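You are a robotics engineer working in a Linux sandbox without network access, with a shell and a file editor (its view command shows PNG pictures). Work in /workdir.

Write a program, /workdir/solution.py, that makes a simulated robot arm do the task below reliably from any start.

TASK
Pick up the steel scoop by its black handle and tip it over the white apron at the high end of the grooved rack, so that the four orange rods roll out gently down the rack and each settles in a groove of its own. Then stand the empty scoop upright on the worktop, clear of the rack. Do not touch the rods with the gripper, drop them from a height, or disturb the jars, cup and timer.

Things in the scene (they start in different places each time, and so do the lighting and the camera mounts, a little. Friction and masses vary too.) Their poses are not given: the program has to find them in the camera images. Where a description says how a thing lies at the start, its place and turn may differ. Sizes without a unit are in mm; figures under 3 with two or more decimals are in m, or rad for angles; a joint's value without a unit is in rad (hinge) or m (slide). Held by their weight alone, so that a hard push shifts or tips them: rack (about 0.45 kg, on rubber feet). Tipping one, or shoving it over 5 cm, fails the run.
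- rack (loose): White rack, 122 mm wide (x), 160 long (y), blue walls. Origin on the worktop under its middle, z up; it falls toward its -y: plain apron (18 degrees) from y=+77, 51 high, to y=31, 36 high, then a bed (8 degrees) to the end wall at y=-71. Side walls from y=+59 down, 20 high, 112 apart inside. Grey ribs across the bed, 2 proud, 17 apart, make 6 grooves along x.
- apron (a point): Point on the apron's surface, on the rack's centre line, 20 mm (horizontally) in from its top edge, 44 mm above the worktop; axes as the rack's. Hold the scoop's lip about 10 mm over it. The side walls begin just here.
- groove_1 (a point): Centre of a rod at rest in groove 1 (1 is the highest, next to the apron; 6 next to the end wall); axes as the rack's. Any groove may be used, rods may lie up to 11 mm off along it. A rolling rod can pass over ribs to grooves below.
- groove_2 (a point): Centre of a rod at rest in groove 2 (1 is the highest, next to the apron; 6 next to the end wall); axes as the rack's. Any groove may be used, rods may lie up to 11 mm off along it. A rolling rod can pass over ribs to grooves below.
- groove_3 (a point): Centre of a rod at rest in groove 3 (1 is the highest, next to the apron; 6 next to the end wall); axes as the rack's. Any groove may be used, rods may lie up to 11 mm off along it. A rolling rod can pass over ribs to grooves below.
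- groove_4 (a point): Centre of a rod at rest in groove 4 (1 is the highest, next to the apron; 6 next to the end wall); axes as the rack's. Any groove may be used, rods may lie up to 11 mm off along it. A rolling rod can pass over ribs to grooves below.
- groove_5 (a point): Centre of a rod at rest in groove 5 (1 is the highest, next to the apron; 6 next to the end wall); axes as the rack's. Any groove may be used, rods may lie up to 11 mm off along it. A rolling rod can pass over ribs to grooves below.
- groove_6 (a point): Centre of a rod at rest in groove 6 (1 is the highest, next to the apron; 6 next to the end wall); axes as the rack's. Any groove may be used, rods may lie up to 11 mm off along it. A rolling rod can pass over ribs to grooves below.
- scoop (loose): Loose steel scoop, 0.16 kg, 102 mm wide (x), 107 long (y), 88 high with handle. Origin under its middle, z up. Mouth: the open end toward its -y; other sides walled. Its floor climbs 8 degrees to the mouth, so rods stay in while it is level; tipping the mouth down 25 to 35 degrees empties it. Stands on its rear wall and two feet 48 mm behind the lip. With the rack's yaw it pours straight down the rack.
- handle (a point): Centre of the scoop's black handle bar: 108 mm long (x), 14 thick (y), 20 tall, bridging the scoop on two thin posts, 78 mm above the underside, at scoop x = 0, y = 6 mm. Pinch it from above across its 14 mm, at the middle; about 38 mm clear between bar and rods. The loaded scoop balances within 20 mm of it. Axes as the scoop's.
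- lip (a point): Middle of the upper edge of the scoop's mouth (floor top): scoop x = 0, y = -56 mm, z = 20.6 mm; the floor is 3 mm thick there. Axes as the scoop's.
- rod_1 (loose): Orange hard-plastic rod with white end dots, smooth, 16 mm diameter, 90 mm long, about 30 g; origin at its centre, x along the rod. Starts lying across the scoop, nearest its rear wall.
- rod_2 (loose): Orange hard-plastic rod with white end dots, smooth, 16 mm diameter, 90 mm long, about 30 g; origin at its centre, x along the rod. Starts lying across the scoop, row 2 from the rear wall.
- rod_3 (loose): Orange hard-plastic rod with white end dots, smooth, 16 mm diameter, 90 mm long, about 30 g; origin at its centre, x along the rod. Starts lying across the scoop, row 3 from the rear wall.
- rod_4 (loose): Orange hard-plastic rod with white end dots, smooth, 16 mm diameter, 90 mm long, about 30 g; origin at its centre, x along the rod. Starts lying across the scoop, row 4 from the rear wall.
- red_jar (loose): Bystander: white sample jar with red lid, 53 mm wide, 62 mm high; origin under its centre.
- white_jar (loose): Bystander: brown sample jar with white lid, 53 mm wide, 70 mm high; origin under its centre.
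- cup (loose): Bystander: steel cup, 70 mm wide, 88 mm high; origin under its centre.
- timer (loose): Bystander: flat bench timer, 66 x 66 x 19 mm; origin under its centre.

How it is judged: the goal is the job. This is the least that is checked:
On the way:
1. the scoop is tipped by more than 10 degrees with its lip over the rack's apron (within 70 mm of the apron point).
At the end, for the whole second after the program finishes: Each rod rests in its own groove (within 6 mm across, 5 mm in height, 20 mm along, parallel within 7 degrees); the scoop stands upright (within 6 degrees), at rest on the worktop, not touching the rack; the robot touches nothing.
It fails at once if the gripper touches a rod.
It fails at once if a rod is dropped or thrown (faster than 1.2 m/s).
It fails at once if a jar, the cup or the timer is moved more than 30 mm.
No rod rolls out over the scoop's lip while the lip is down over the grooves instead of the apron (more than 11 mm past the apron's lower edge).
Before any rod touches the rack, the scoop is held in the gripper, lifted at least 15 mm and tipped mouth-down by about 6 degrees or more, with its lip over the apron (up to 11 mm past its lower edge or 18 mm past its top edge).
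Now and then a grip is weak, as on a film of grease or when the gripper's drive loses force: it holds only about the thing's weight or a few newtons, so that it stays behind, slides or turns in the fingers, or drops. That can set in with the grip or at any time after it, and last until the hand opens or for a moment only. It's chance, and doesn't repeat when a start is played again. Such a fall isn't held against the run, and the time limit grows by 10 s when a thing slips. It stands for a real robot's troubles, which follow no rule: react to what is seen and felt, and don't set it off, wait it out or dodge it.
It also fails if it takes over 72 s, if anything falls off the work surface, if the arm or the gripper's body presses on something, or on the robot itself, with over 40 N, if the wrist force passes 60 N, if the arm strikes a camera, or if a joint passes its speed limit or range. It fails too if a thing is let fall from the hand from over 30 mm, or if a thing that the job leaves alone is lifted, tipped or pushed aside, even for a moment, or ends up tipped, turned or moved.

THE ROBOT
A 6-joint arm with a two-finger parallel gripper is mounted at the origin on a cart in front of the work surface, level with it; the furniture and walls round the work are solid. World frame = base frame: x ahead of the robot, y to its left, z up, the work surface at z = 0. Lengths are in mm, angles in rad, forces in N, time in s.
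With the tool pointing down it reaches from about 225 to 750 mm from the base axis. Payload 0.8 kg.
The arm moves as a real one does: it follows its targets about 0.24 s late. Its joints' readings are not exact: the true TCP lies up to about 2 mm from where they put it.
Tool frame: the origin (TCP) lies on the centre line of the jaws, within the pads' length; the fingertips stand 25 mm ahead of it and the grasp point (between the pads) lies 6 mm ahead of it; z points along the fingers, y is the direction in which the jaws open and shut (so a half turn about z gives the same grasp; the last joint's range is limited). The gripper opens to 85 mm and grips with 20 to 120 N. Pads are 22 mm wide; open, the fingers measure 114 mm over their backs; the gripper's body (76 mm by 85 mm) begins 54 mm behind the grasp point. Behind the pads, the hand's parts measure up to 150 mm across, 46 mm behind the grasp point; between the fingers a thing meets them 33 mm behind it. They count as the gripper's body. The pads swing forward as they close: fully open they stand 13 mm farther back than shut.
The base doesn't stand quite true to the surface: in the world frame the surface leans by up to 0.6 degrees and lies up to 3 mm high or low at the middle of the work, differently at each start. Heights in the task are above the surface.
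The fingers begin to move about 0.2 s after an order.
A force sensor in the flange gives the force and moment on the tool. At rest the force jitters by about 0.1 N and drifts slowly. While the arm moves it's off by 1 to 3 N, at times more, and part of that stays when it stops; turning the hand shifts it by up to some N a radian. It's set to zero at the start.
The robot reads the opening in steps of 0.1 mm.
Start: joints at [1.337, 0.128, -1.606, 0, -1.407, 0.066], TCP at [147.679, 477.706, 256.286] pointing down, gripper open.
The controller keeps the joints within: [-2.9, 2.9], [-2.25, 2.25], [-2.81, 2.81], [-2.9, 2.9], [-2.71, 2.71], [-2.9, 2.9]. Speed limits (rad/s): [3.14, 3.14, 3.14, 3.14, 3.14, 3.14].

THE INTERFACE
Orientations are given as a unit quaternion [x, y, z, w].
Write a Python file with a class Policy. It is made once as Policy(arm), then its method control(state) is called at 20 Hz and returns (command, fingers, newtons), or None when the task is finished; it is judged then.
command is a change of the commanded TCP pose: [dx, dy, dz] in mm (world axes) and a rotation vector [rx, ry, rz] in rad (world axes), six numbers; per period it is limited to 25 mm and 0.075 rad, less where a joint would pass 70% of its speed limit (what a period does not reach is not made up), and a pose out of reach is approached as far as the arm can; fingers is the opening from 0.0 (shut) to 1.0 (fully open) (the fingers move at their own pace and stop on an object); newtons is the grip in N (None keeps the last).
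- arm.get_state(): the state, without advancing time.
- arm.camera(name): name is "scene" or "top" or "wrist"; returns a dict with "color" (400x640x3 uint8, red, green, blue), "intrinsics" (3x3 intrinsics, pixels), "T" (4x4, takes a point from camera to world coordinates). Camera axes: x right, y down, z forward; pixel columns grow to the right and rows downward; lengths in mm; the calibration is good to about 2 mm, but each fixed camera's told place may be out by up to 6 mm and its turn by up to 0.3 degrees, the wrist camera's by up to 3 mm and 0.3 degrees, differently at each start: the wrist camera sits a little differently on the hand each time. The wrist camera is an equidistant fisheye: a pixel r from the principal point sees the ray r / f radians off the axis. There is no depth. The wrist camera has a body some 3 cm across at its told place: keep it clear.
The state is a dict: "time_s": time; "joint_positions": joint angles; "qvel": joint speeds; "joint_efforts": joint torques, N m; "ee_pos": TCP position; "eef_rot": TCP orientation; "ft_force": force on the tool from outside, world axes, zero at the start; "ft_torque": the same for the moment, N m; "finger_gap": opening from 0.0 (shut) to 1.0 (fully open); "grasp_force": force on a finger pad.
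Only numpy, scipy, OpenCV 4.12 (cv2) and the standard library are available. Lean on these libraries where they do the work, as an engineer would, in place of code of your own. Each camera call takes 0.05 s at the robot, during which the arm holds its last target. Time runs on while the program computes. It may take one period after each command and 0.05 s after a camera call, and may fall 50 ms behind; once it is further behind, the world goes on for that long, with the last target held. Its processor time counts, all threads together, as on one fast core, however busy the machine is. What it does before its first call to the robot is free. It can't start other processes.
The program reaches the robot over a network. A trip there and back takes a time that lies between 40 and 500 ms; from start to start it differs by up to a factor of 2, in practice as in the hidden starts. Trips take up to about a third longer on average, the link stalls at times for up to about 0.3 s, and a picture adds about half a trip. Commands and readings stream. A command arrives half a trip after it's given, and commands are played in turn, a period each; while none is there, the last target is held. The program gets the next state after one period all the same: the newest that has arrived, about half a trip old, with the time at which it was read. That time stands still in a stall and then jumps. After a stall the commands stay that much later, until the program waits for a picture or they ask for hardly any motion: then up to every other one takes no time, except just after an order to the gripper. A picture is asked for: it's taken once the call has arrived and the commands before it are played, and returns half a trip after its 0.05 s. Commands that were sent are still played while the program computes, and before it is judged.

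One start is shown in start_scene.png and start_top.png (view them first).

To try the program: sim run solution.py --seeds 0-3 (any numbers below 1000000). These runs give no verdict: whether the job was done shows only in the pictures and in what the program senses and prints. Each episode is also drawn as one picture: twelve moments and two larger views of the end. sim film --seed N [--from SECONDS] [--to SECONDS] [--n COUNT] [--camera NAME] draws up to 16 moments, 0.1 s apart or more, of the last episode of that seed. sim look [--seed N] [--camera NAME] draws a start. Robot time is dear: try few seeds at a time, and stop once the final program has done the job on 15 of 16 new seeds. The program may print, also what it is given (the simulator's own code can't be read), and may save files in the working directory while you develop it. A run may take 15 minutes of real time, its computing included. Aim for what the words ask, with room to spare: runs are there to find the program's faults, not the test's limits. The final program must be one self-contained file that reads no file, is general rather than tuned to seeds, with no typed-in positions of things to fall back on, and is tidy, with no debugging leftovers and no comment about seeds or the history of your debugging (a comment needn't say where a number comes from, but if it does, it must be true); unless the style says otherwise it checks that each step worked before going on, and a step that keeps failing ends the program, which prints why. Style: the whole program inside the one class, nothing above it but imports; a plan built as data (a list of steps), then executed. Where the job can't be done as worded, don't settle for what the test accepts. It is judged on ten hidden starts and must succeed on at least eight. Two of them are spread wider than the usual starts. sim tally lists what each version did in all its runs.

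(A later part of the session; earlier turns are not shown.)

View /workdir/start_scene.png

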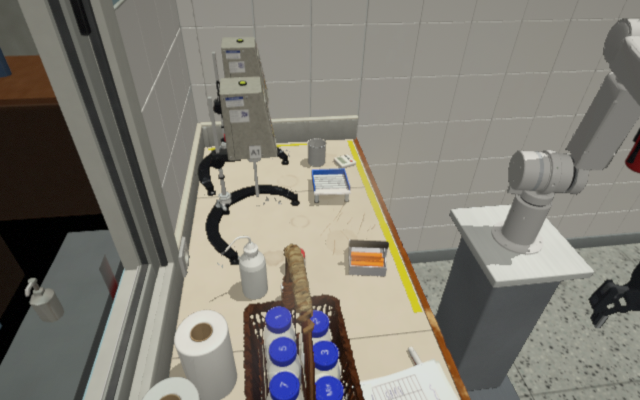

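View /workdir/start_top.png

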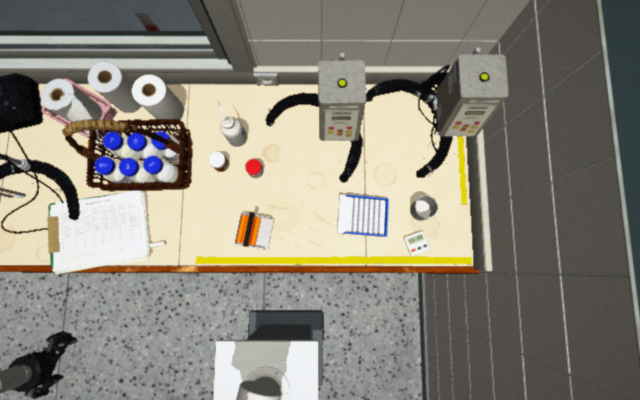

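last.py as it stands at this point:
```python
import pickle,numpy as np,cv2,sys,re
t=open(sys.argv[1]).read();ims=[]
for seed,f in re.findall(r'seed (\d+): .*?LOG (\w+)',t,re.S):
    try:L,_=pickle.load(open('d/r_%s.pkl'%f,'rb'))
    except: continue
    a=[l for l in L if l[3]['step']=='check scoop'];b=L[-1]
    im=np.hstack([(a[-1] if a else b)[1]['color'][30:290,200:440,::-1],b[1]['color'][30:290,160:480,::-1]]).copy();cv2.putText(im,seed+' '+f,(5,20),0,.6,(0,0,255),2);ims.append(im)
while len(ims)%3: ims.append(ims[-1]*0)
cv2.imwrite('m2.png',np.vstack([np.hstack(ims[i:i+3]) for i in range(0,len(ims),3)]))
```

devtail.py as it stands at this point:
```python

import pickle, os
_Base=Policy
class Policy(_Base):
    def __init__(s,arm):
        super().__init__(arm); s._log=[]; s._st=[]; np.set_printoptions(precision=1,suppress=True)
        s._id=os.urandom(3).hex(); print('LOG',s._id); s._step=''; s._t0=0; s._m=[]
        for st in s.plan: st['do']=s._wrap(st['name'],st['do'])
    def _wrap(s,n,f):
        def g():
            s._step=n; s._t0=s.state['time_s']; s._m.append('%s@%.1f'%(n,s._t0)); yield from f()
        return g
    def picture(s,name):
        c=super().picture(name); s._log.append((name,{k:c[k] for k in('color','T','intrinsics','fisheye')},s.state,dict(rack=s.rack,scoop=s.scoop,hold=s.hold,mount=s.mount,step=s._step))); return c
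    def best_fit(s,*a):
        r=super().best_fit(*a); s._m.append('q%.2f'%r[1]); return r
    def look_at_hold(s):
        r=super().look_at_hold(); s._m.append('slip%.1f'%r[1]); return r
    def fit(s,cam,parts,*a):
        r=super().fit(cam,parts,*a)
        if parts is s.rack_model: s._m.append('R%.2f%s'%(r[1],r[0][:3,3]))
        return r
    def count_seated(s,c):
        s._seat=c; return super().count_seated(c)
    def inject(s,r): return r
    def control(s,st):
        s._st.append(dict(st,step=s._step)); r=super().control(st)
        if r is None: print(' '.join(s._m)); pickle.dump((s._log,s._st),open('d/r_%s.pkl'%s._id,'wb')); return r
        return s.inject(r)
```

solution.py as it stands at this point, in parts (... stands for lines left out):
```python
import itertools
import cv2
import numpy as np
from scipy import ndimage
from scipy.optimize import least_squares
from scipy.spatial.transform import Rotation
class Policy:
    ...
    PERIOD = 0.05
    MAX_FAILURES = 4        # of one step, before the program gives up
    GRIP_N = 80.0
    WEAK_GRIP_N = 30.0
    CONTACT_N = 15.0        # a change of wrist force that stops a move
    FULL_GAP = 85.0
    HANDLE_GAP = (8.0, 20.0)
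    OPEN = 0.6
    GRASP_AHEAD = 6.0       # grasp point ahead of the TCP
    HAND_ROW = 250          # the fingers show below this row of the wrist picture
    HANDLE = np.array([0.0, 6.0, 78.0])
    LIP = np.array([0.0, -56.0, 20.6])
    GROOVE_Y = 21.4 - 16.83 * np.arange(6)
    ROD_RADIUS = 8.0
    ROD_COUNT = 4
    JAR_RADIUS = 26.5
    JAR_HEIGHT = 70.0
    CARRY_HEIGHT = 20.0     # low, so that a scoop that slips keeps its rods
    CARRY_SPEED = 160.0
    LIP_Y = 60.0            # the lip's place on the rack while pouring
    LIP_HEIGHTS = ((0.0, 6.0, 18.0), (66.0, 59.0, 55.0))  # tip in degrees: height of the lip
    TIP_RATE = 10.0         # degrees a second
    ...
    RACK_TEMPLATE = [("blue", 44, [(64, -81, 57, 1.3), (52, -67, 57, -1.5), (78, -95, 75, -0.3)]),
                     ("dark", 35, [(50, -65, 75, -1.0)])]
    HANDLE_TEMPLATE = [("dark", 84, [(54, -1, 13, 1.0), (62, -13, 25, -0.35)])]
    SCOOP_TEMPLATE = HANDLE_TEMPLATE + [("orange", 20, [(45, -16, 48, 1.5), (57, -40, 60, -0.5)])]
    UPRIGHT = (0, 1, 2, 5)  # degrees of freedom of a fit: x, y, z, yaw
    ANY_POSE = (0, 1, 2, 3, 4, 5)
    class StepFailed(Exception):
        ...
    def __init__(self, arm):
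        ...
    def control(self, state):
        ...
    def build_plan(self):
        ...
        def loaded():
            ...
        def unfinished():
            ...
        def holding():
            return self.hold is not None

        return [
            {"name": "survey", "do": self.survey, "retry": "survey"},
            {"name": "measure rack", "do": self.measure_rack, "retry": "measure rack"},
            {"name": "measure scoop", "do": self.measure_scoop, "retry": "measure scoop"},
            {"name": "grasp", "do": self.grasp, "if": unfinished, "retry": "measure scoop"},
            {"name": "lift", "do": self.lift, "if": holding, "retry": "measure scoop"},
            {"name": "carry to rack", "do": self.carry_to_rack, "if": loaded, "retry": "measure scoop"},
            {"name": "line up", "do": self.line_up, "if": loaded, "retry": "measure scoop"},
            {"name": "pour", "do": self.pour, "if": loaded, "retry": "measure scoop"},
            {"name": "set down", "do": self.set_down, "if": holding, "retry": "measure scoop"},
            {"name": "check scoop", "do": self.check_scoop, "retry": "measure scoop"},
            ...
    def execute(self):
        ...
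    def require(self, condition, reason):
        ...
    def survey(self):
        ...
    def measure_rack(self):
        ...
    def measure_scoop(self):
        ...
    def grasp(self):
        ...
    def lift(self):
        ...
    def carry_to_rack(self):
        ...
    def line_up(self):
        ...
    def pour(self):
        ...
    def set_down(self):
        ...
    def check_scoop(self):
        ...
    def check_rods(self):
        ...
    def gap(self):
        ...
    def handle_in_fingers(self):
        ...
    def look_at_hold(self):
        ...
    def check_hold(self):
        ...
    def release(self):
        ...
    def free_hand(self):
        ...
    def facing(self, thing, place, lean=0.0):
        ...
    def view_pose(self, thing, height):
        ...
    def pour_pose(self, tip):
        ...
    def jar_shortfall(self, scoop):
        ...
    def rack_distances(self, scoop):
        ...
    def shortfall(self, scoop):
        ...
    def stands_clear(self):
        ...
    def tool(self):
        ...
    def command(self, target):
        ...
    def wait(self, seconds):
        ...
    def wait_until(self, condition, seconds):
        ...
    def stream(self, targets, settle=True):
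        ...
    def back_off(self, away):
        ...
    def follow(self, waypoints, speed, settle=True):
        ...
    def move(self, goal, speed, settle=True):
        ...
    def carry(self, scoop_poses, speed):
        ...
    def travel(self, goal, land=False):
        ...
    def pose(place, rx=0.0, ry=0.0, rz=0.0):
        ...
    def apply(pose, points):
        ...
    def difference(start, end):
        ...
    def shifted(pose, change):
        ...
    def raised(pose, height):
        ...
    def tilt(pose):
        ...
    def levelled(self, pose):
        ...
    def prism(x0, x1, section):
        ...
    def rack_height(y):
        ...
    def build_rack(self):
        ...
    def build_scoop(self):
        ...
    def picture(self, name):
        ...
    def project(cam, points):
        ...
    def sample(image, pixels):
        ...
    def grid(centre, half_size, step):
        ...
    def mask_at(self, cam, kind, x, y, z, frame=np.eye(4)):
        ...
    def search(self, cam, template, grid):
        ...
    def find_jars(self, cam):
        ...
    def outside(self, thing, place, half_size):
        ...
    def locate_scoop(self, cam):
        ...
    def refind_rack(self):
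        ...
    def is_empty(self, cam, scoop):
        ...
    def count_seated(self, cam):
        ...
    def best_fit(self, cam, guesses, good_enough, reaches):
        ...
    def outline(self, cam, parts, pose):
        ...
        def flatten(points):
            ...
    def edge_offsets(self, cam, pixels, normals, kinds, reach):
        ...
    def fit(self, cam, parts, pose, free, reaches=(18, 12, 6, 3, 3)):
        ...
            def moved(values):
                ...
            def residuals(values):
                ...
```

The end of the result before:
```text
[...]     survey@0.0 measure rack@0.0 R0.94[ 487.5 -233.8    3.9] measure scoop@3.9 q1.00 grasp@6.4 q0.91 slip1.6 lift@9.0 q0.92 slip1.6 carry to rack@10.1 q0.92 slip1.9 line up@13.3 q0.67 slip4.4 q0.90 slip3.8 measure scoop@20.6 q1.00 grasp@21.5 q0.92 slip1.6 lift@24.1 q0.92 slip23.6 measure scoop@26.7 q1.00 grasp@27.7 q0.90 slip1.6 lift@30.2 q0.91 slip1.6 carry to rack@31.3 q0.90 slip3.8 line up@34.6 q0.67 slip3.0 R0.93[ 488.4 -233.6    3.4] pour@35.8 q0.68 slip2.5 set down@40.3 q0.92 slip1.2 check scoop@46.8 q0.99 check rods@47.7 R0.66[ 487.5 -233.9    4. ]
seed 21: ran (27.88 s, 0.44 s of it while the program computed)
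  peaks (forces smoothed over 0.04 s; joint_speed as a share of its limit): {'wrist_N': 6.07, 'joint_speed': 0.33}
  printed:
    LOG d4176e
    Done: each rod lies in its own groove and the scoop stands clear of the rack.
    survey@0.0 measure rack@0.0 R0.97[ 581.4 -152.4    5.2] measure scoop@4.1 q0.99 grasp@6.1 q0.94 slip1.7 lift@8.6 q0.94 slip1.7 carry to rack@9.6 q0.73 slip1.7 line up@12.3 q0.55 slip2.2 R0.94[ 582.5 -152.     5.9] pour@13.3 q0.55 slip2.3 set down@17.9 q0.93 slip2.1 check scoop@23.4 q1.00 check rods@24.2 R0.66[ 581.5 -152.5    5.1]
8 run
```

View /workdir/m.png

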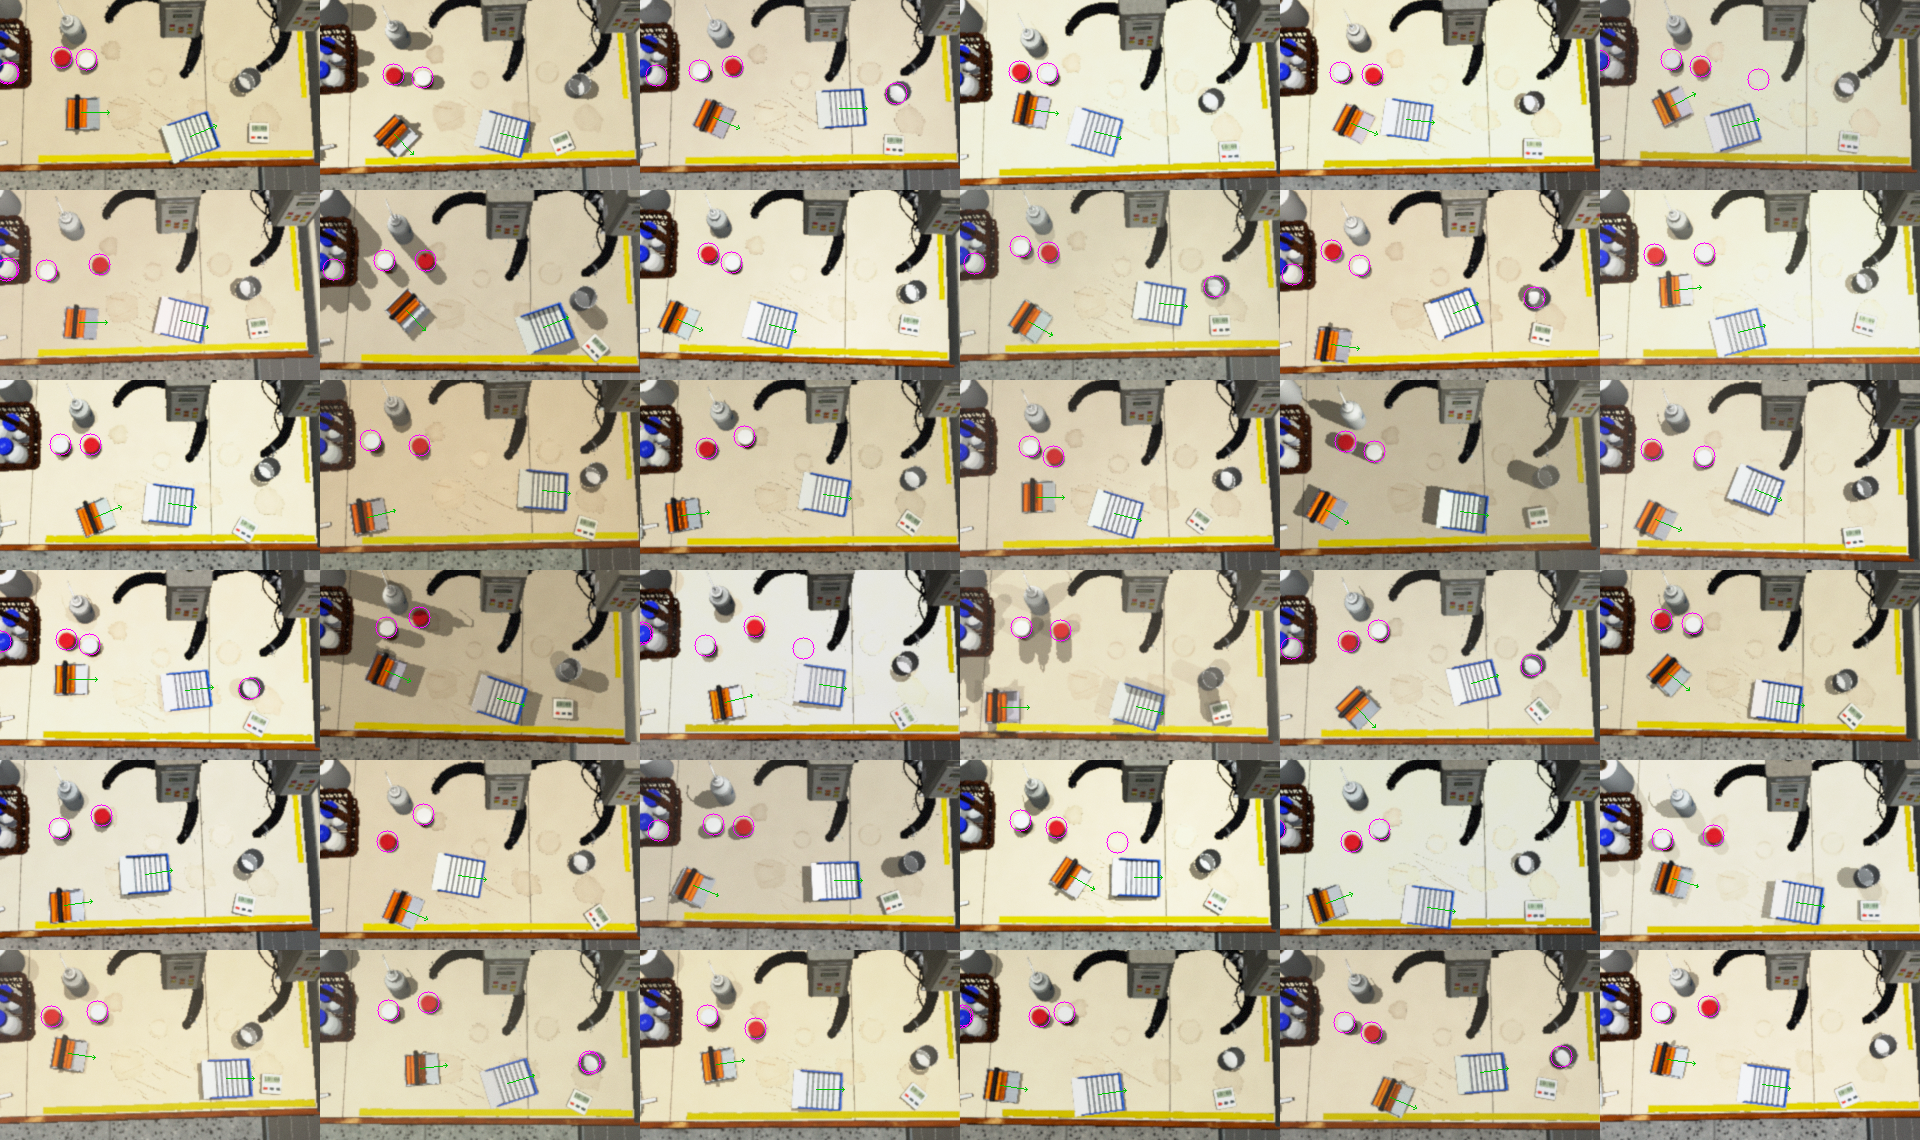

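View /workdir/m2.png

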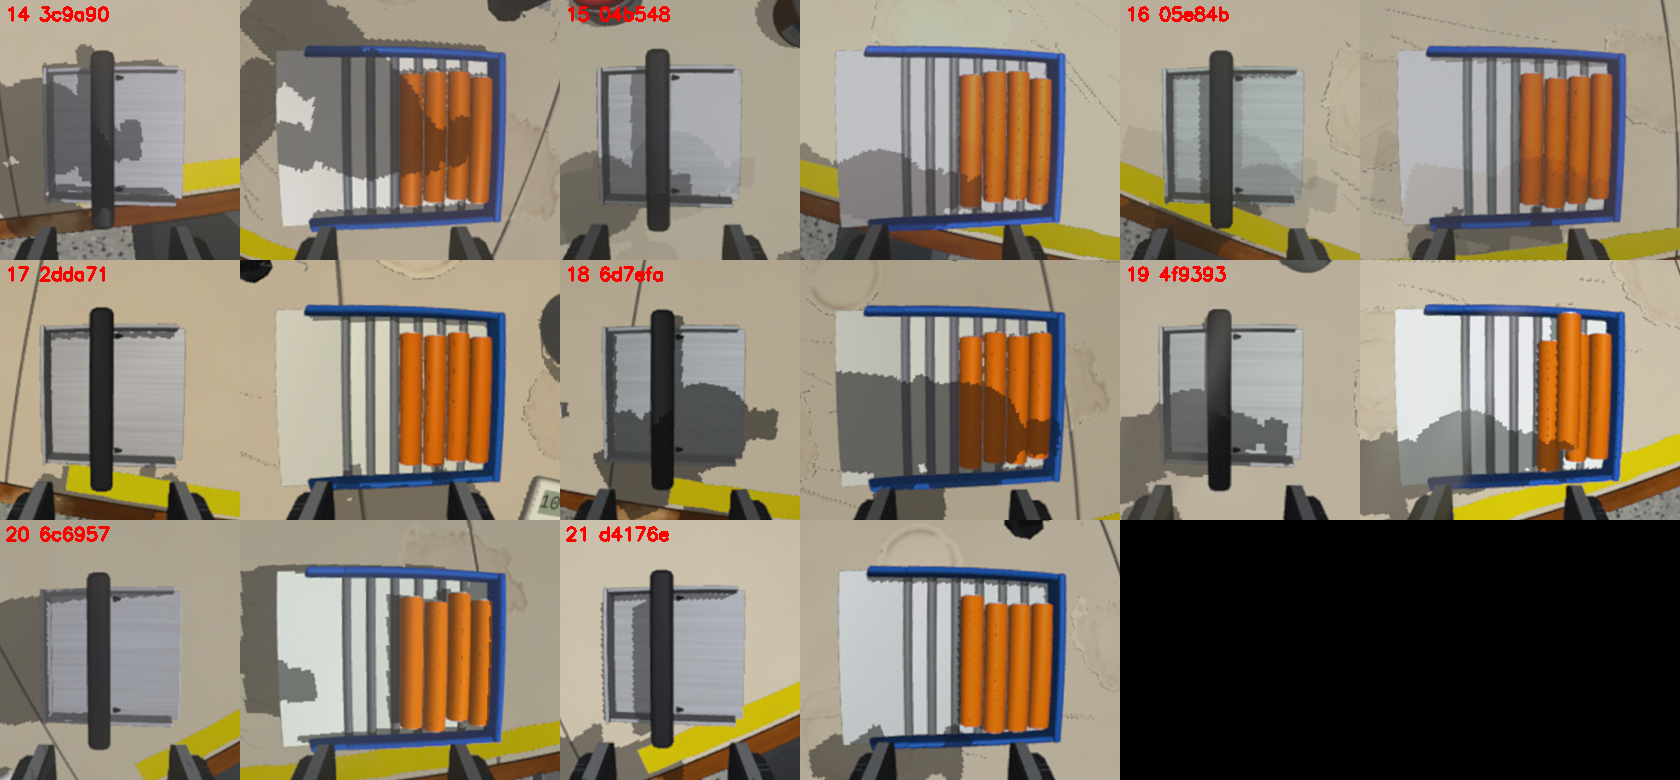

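```bash
cd /workdir; sim film --seed 19 --from 13.5 --to 15.0 --n 16 --camera wrist; sim film --seed 21 --from 14.8 --to 16.3 --n 16 --camera wrist; ls -t pics | head -3
```

```text
picture: /workdir/pics/part_1_19.png
picture: /workdir/pics/part_2_21.png
part_2_21.png
part_1_19.png
film_15_21.png
```

View /workdir/pics/part_1_19.png

View /workdir/pics/part_2_21.png

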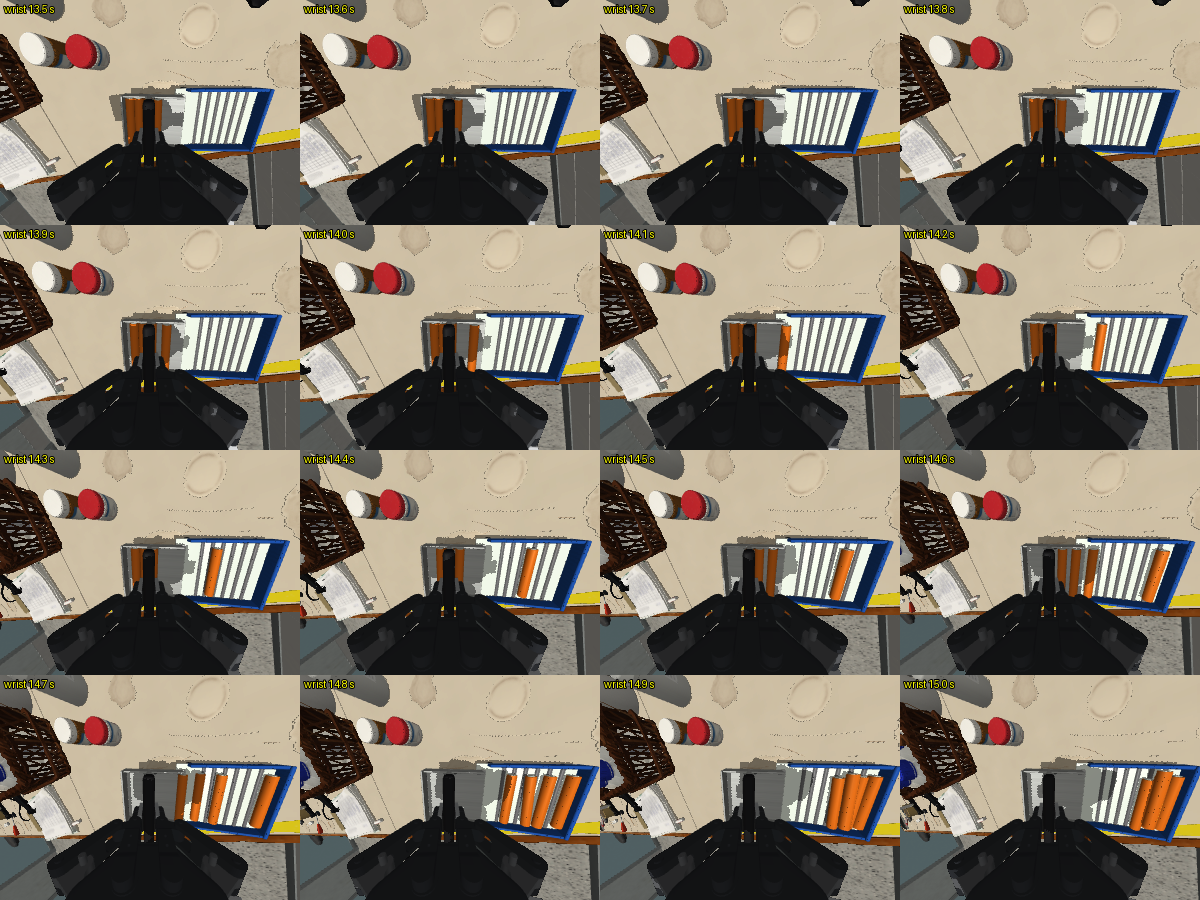

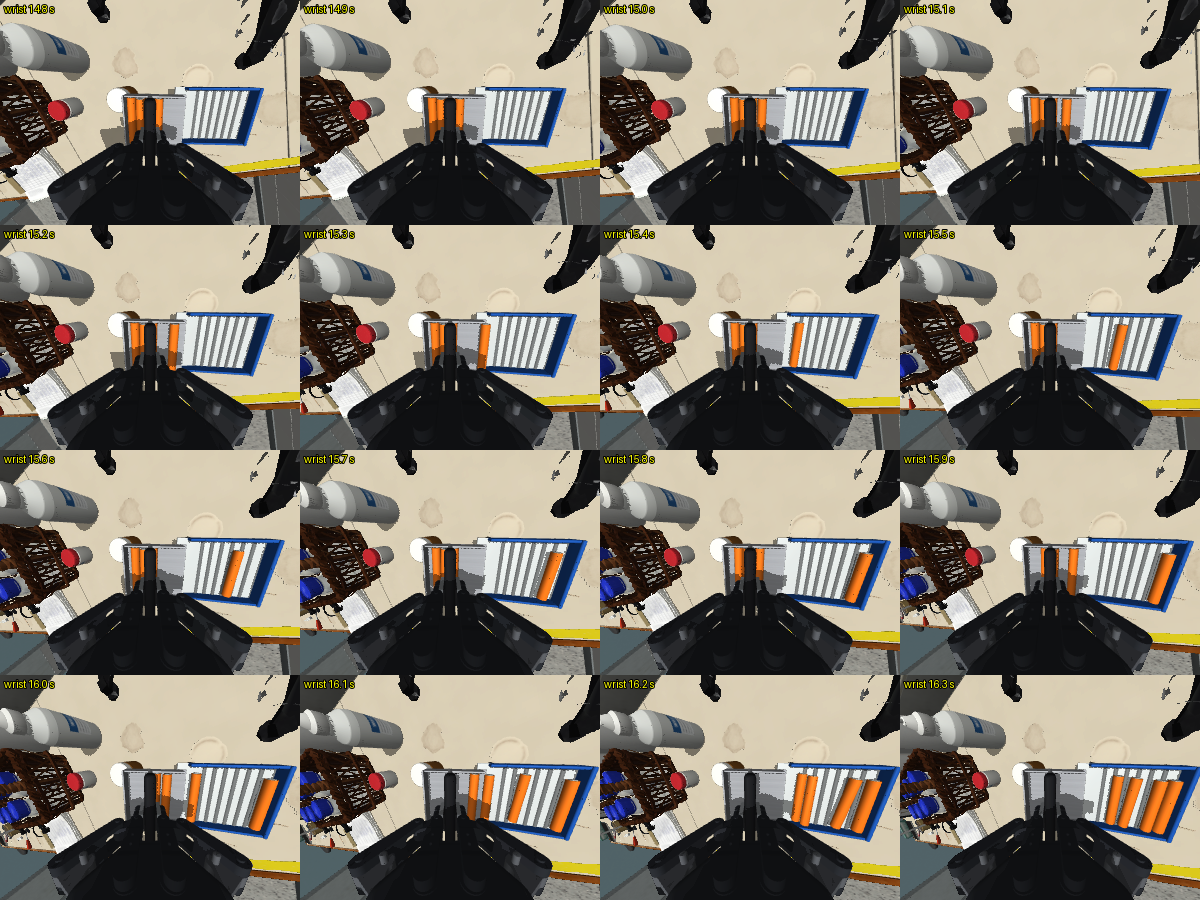

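```bash
cd /workdir; cat > exp.py <<'E'

_B2=Policy
class Policy(_B2):
    def pour(s):
        for t in np.arange(7,24.1,1):
            yield from s.follow([s.pour_pose(t)@np.linalg.inv(s.hold)],30)
            yield from s.wait(.3)
            s.picture('wrist')
        s.emptied=True
E
cat solution.py devtail.py exp.py > dev.py; sim run dev.py --seeds 19 > o.txt; grep -v drawn o.txt; cat > strip.py <<'E'
import pickle,numpy as np,cv2,sys,re
t=open(sys.argv[1]).read();ims=[]
for seed,f in re.findall(r'seed (\d+): .*?LOG (\w+)',t,re.S):
    L,_=pickle.load(open('d/r_%s.pkl'%f,'rb'))
    for l in L:
        if l[3]['step']=='pour':
            e=l[3];M=np.linalg.inv(e['rack'])@l[1]['T']@np.linalg.inv(e['mount'])@e['hold']
            im=l[1]['color'][120:330,210:640,::-1].copy();cv2.putText(im,'%s %.1f'%(seed,np.degrees(np.arctan2(M[2,1],M[2,2]))),(5,20),0,.6,(0,0,255),2);ims.append(im)
while len(ims)%4: ims.append(ims[-1]*0)
cv2.imwrite('m.png',np.vstack([np.hstack(ims[i:i+4]) for i in range(0,len(ims),4)]))
E
python3 strip.py o.txt; python3 -c "
import pickle,cv2,numpy as np
L,_=pickle.load(open('d/r_2dda71.pkl','rb'))
a=[l for l in L if l[3]['step'] in('check scoop','set down','pour')]
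cv2.imwrite('m2.png',np.hstack([cv2.resize(x[1]['color'][70:310,210:450,::-1],None,fx=3.5,fy=3.5,interpolation=cv2.INTER_CUBIC) for x in a[-2:]]))"
```

View /workdir/m.png

View /workdir/m2.png

```text
seed 19: ran (40.08 s, 0.26 s of it while the program computed)
  peaks (forces smoothed over 0.04 s; joint_speed as a share of its limit): {'wrist_N': 4.93, 'joint_speed': 0.31}
  printed:
    LOG 8feea2
    Done: each rod lies in its own groove and the scoop stands clear of the rack.
    survey@0.0 measure rack@0.0 R0.93[ 486.8 -137.5    0.7] measure scoop@4.0 q0.99 grasp@5.8 q0.91 slip1.1 lift@8.2 q0.90 slip0.8 carry to rack@9.3 q0.89 slip0.8 line up@11.0 q0.66 slip0.9 R0.96[ 486.9 -137.5    0.5] pour@12.1 set down@31.2 q0.92 slip0.6 check scoop@35.8 q0.96 check rods@36.7 R0.61[ 486.8 -137.6    0.9]
1 run
```

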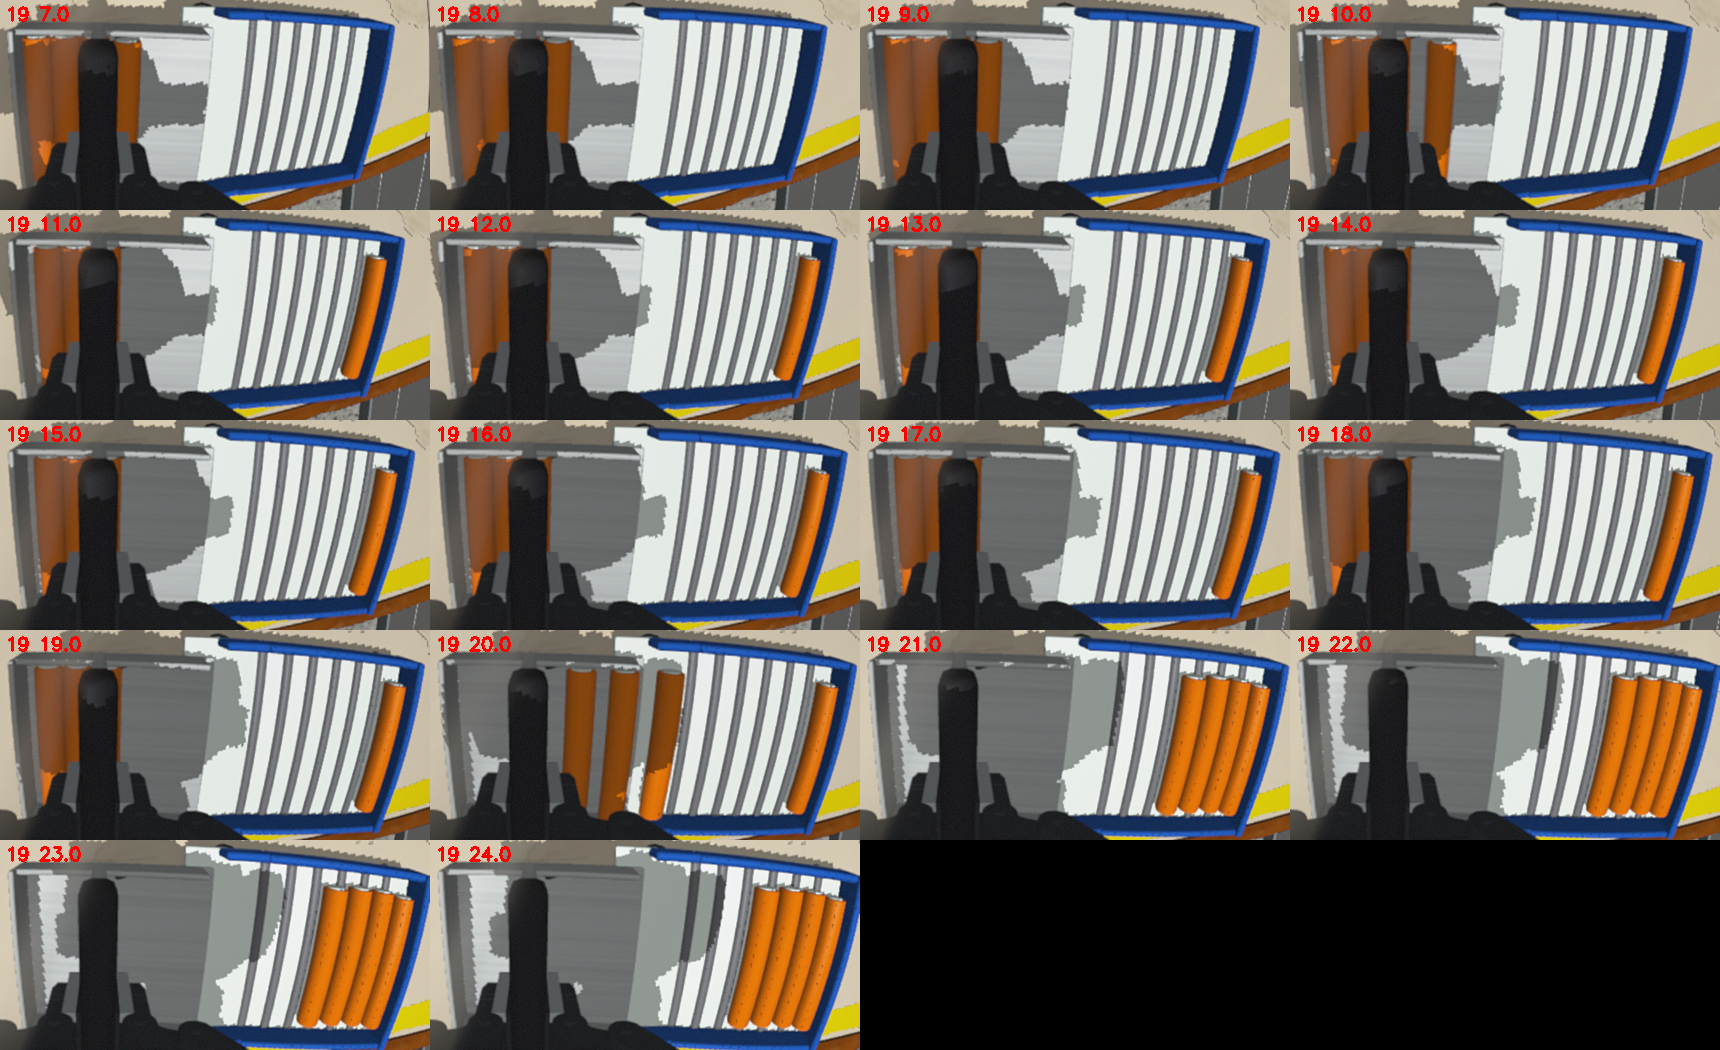

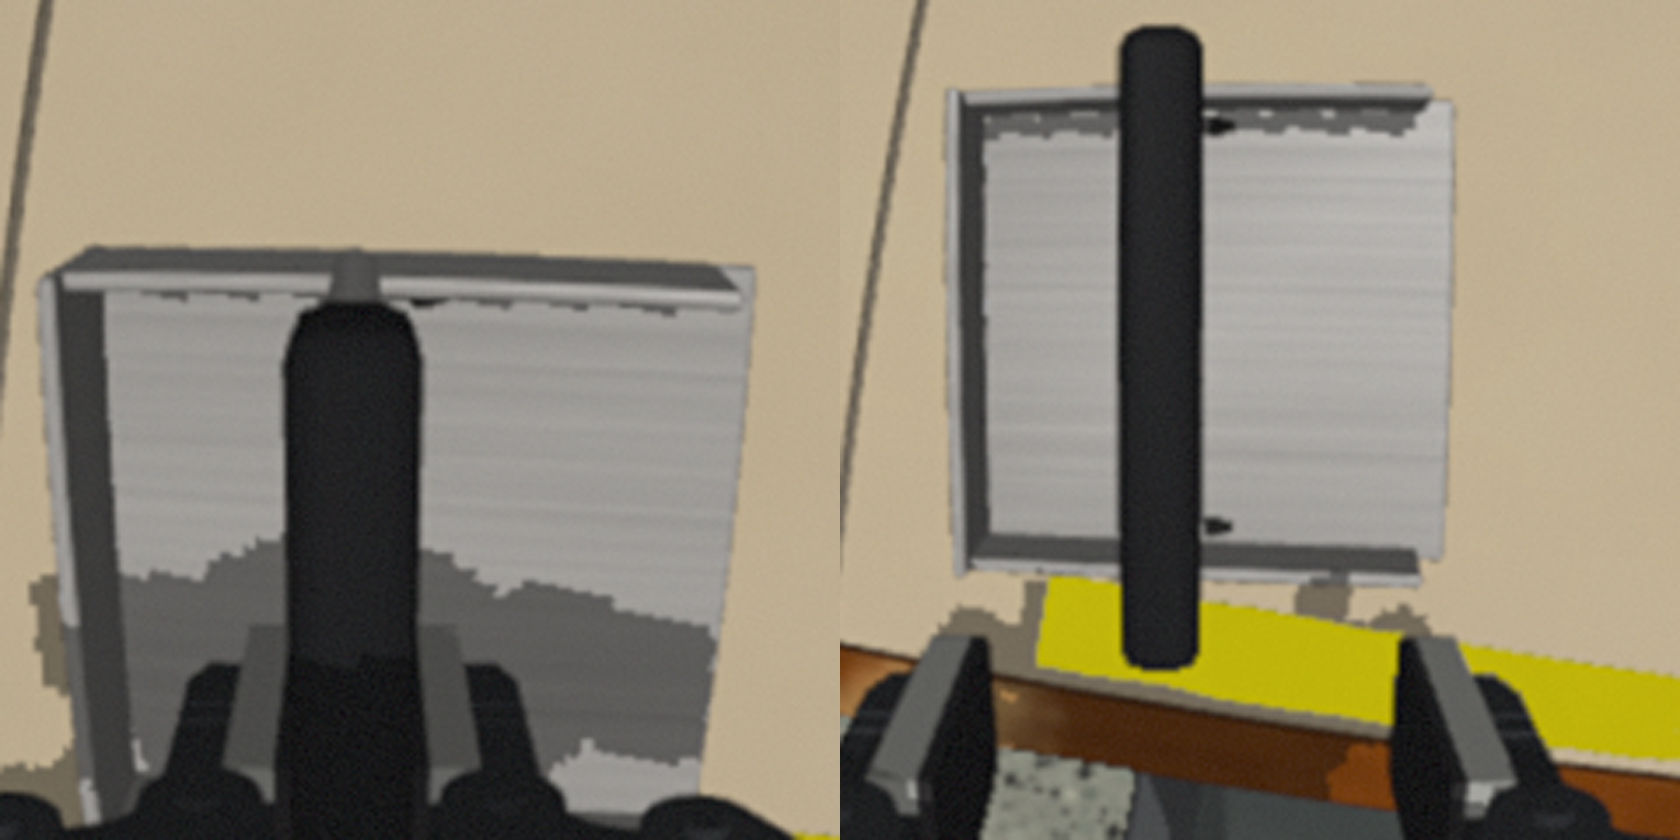

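```bash
cd /workdir; which gcc cc clang g++; python3 -c "import numba"; cat > dem.py <<'E'
import numpy as np,sys
from multiprocessing import Pool
N=240;dt=2.5e-4;r=.008
def run(a):
    name,keys=a; keys=np.array(keys,float); rng=np.random.default_rng(1)
    mu=rng.uniform(.25,.8,(N,1)); zeta=rng.uniform(.35,1,(N,1)); w=900.; bump=rng.uniform(.13,.19,(N,1))*1e-3
    e=rng.normal(0,1,(3,N,1))*np.array([1e-3,1e-3,.5])[:,None,None]
    T=keys[-1,0]+1.2; ts=np.arange(0,T,dt)
    from scipy.signal import lfilter
    def f(c):
        x=np.interp(ts,keys[:,0],keys[:,c]);x0=x[0];x=x-x0
        for tau in(.11,.06): k=dt/tau;x=lfilter([k],[1,k-1],x)
        return x+x0
    th,ly,lz=f(1),f(2)*1e-3,f(3)*1e-3
    L0=(ly+1j*lz);dL=np.gradient(L0,dt);om=np.gradient(np.radians(th),dt)
    def fr(i):
        return L0[i]+e[0]+1j*e[1],np.exp(1j*np.radians(th[i]+e[2]-8))
    L,u=fr(0); p=L+u*(np.array([.0412,.0573,.0734,.0895])+1j*r); p[:,0]+=0; v=p*0; s=np.zeros((N,4))
    A0=.031+.036j;ua=np.exp(1j*np.radians(18));ub=np.exp(1j*np.radians(8))
    ribs=A0-ub*np.arange(6)*.017+ub*1j*(-.002)
    peak=np.zeros(N);vm=np.zeros(N);tc=np.full((N,4),np.nan)
    def con(d,n,vrel,sp,m=1):
        vn=(vrel*n.conj()).real;vt=(vrel*n.conj()).imag-sp*r
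        fn=np.where(d>0,np.maximum(m*(w*w*d-2*zeta*w*vn),0),0)
        ft=np.clip(-vt*m/3/dt*.5,-mu*fn,mu*fn)
        return n*(fn+1j*ft),-ft*2/r
    def seg(a,u,lo,hi):
        q=a+u*np.clip(((p-a)*np.conj(u)).real,lo,hi);d=p-q;l=abs(d)+1e-12;return r-l,d/l,q
    for i in range(len(ts)):
        L,u=fr(i);F=np.full((N,4),-9.81j);M=np.zeros((N,4))
        cs=[]
        d,n,q=seg(L,u,0,.105);cs.append((d,n,v-dL[i]-1j*om[i]*(q-L)))
        d,n,q=seg(L+u*.0975,u*1j,0,.03);cs.append((d,n,v-dL[i]-1j*om[i]*(q-L)))
        q=L+u*(.0485+1j*bump);d=p-q;l=abs(d);cs.append(((r-l)*(np.arange(4)>0),d/l,v-dL[i]-1j*om[i]*(q-L)))
        d,n,q=seg(A0,ua,0,.048);cs.append((d,n,v))
        d,n,q=seg(A0,ub,-.11,0);cs.append((d,n,v))
        d,n,q=seg(A0-ub*.103,ub*1j,0,.022);cs.append((d,n,v))
        k=np.round(-((p-A0)*ub.conj()).real/.017).clip(0,5).astype(int);d=p-ribs[k];l=abs(d);cs.append((r+.004-l,d/l,v))
        for d,n,vr in cs:
            if d.max()>0: a_,b_=con(d,n,vr,s);F+=a_;M+=b_
        for o in(1,2):
            d=p[:,o:]-p[:,:-o];l=abs(d);a_,b_=con(2*r-l,d/l,v[:,o:]-v[:,:-o],s[:,o:]+s[:,:-o],.5)
            F[:,o:]+=a_;F[:,:-o]-=a_;M[:,o:]+=b_;M[:,:-o]+=b_
        v+=F*dt;s+=M*dt;p+=v*dt
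        if i%8==0:
            loc=(p-A0)*ub.conj();peak=np.maximum(peak,np.where(loc.real<-.017,loc.imag-r,0).max(1));vm=np.maximum(vm,abs(v).max(1))
            tc=np.where(np.isnan(tc)&(loc.real<0),ts[i],tc)
    loc=(p-A0)*ub.conj();top=((loc.imag>r+.005)&(loc.real<0)).any(1);ap=(loc.real>0).any(1);ins=(p.real>L.real).any(1)
    return '%-22s top %.3f apron %.3f left %.3f hop med %.1f p90 %.1f  vmax %.2f  last groove %.2f gaps %s'%(name,top.mean(),(ap&~ins).mean(),ins.mean(),np.median(peak)*1e3,np.percentile(peak,90)*1e3,np.median(vm),np.mean(-loc.real.max(1)/.017+.5),np.nanmedian(np.diff(tc),0).round(2))
if __name__=='__main__':
    S=eval(open(sys.argv[1]).read())
    for o in Pool(4).map(run,list(S.items()),1):print(o)
E
cat > s1.txt <<'E'
{'now':[(0,6,60,59),(1.2,18,60,55),(2.4,30,60,55)],
'slow':[(0,6,60,59),(.5,11,60,57),(1.7,11,60,57),(2.2,17,60,55),(3.5,23,60,55)],
'slow low':[(0,6,60,59),(.5,11,60,57),(1.7,11,60,57),(2.2,17,48,48),(3.5,23,48,48)],
'slow lower':[(0,6,60,59),(.5,11,60,57),(1.7,11,60,57),(2.2,17,40,45),(3.5,23,40,45)],
'pulse':[(0,6,60,59),(.5,11,60,57),(1.7,11,60,57),(2.2,17,60,55),(2.4,24,60,55),(2.5,24,60,55),(2.7,9,60,57),(3.1,9,60,57),(3.3,12,60,57)],
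'pulse low':[(0,6,60,59),(.5,11,60,57),(1.7,11,60,57),(2.2,17,56,53),(2.4,24,56,52),(2.5,24,56,52),(2.7,11,56,55),(3.1,11,56,55),(3.3,12,56,55)],
'step15':[(0,6,60,59),(.1,6,60,59),(.25,15,60,56),(1.5,15,60,56),(2.5,25,60,55)],
'step30':[(0,6,60,59),(.1,6,60,59),(.9,30,60,55),(1.5,30,60,55)],
}
E
time OMP_NUM_THREADS=1 python3 dem.py s1.txt 2>&1 | grep -v Warn
```

```text
now                    top 0.000 apron 0.054 left 0.000 hop med 2.4 p90 3.0  vmax 0.64  last groove 2.65 gaps [0.06 0.07 0.05]
slow                   top 0.000 apron 0.004 left 0.000 hop med 2.4 p90 2.9  vmax 0.59  last groove 3.09 gaps [0.09 0.1  0.08]
slow low               top 0.000 apron 0.004 left 0.000 hop med 2.4 p90 2.9  vmax 0.59  last groove 3.09 gaps [0.09 0.1  0.08]
slow lower             top 0.000 apron 0.000 left 0.000 hop med 2.4 p90 2.9  vmax 0.59  last groove 3.10 gaps [0.09 0.1  0.08]
pulse                  top 0.000 apron 0.004 left 0.000 hop med 2.4 p90 2.9  vmax 0.59  last groove 3.09 gaps [0.09 0.1  0.08]
pulse low              top 0.000 apron 0.004 left 0.000 hop med 2.4 p90 2.9  vmax 0.59  last groove 3.09 gaps [0.09 0.1  0.08]
step15                 top 0.008 apron 0.117 left 0.000 hop med 2.3 p90 2.8  vmax 0.65  last groove 2.69 gaps [0.05 0.06 0.07]
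step30                 top 0.013 apron 0.183 left 0.000 hop med 2.7 p90 4.1  vmax 0.67  last groove 2.39 gaps [0.04 0.06 0.09]
which: no gcc in (/usr/local/sbin:/usr/local/bin:/usr/sbin:/usr/bin:/sbin:/bin)
which: no cc in (/usr/local/sbin:/usr/local/bin:/usr/sbin:/usr/bin:/sbin:/bin)
which: no clang in (/usr/local/sbin:/usr/local/bin:/usr/sbin:/usr/bin:/sbin:/bin)
which: no g++ in (/usr/local/sbin:/usr/local/bin:/usr/sbin:/usr/bin:/sbin:/bin)
Traceback (most recent call last):
  File "<string>", line 1, in <module>
    import numba
ModuleNotFoundError: No module named 'numba'

real	0m59.582s
user	3m38.449s
sys	0m1.211s
```

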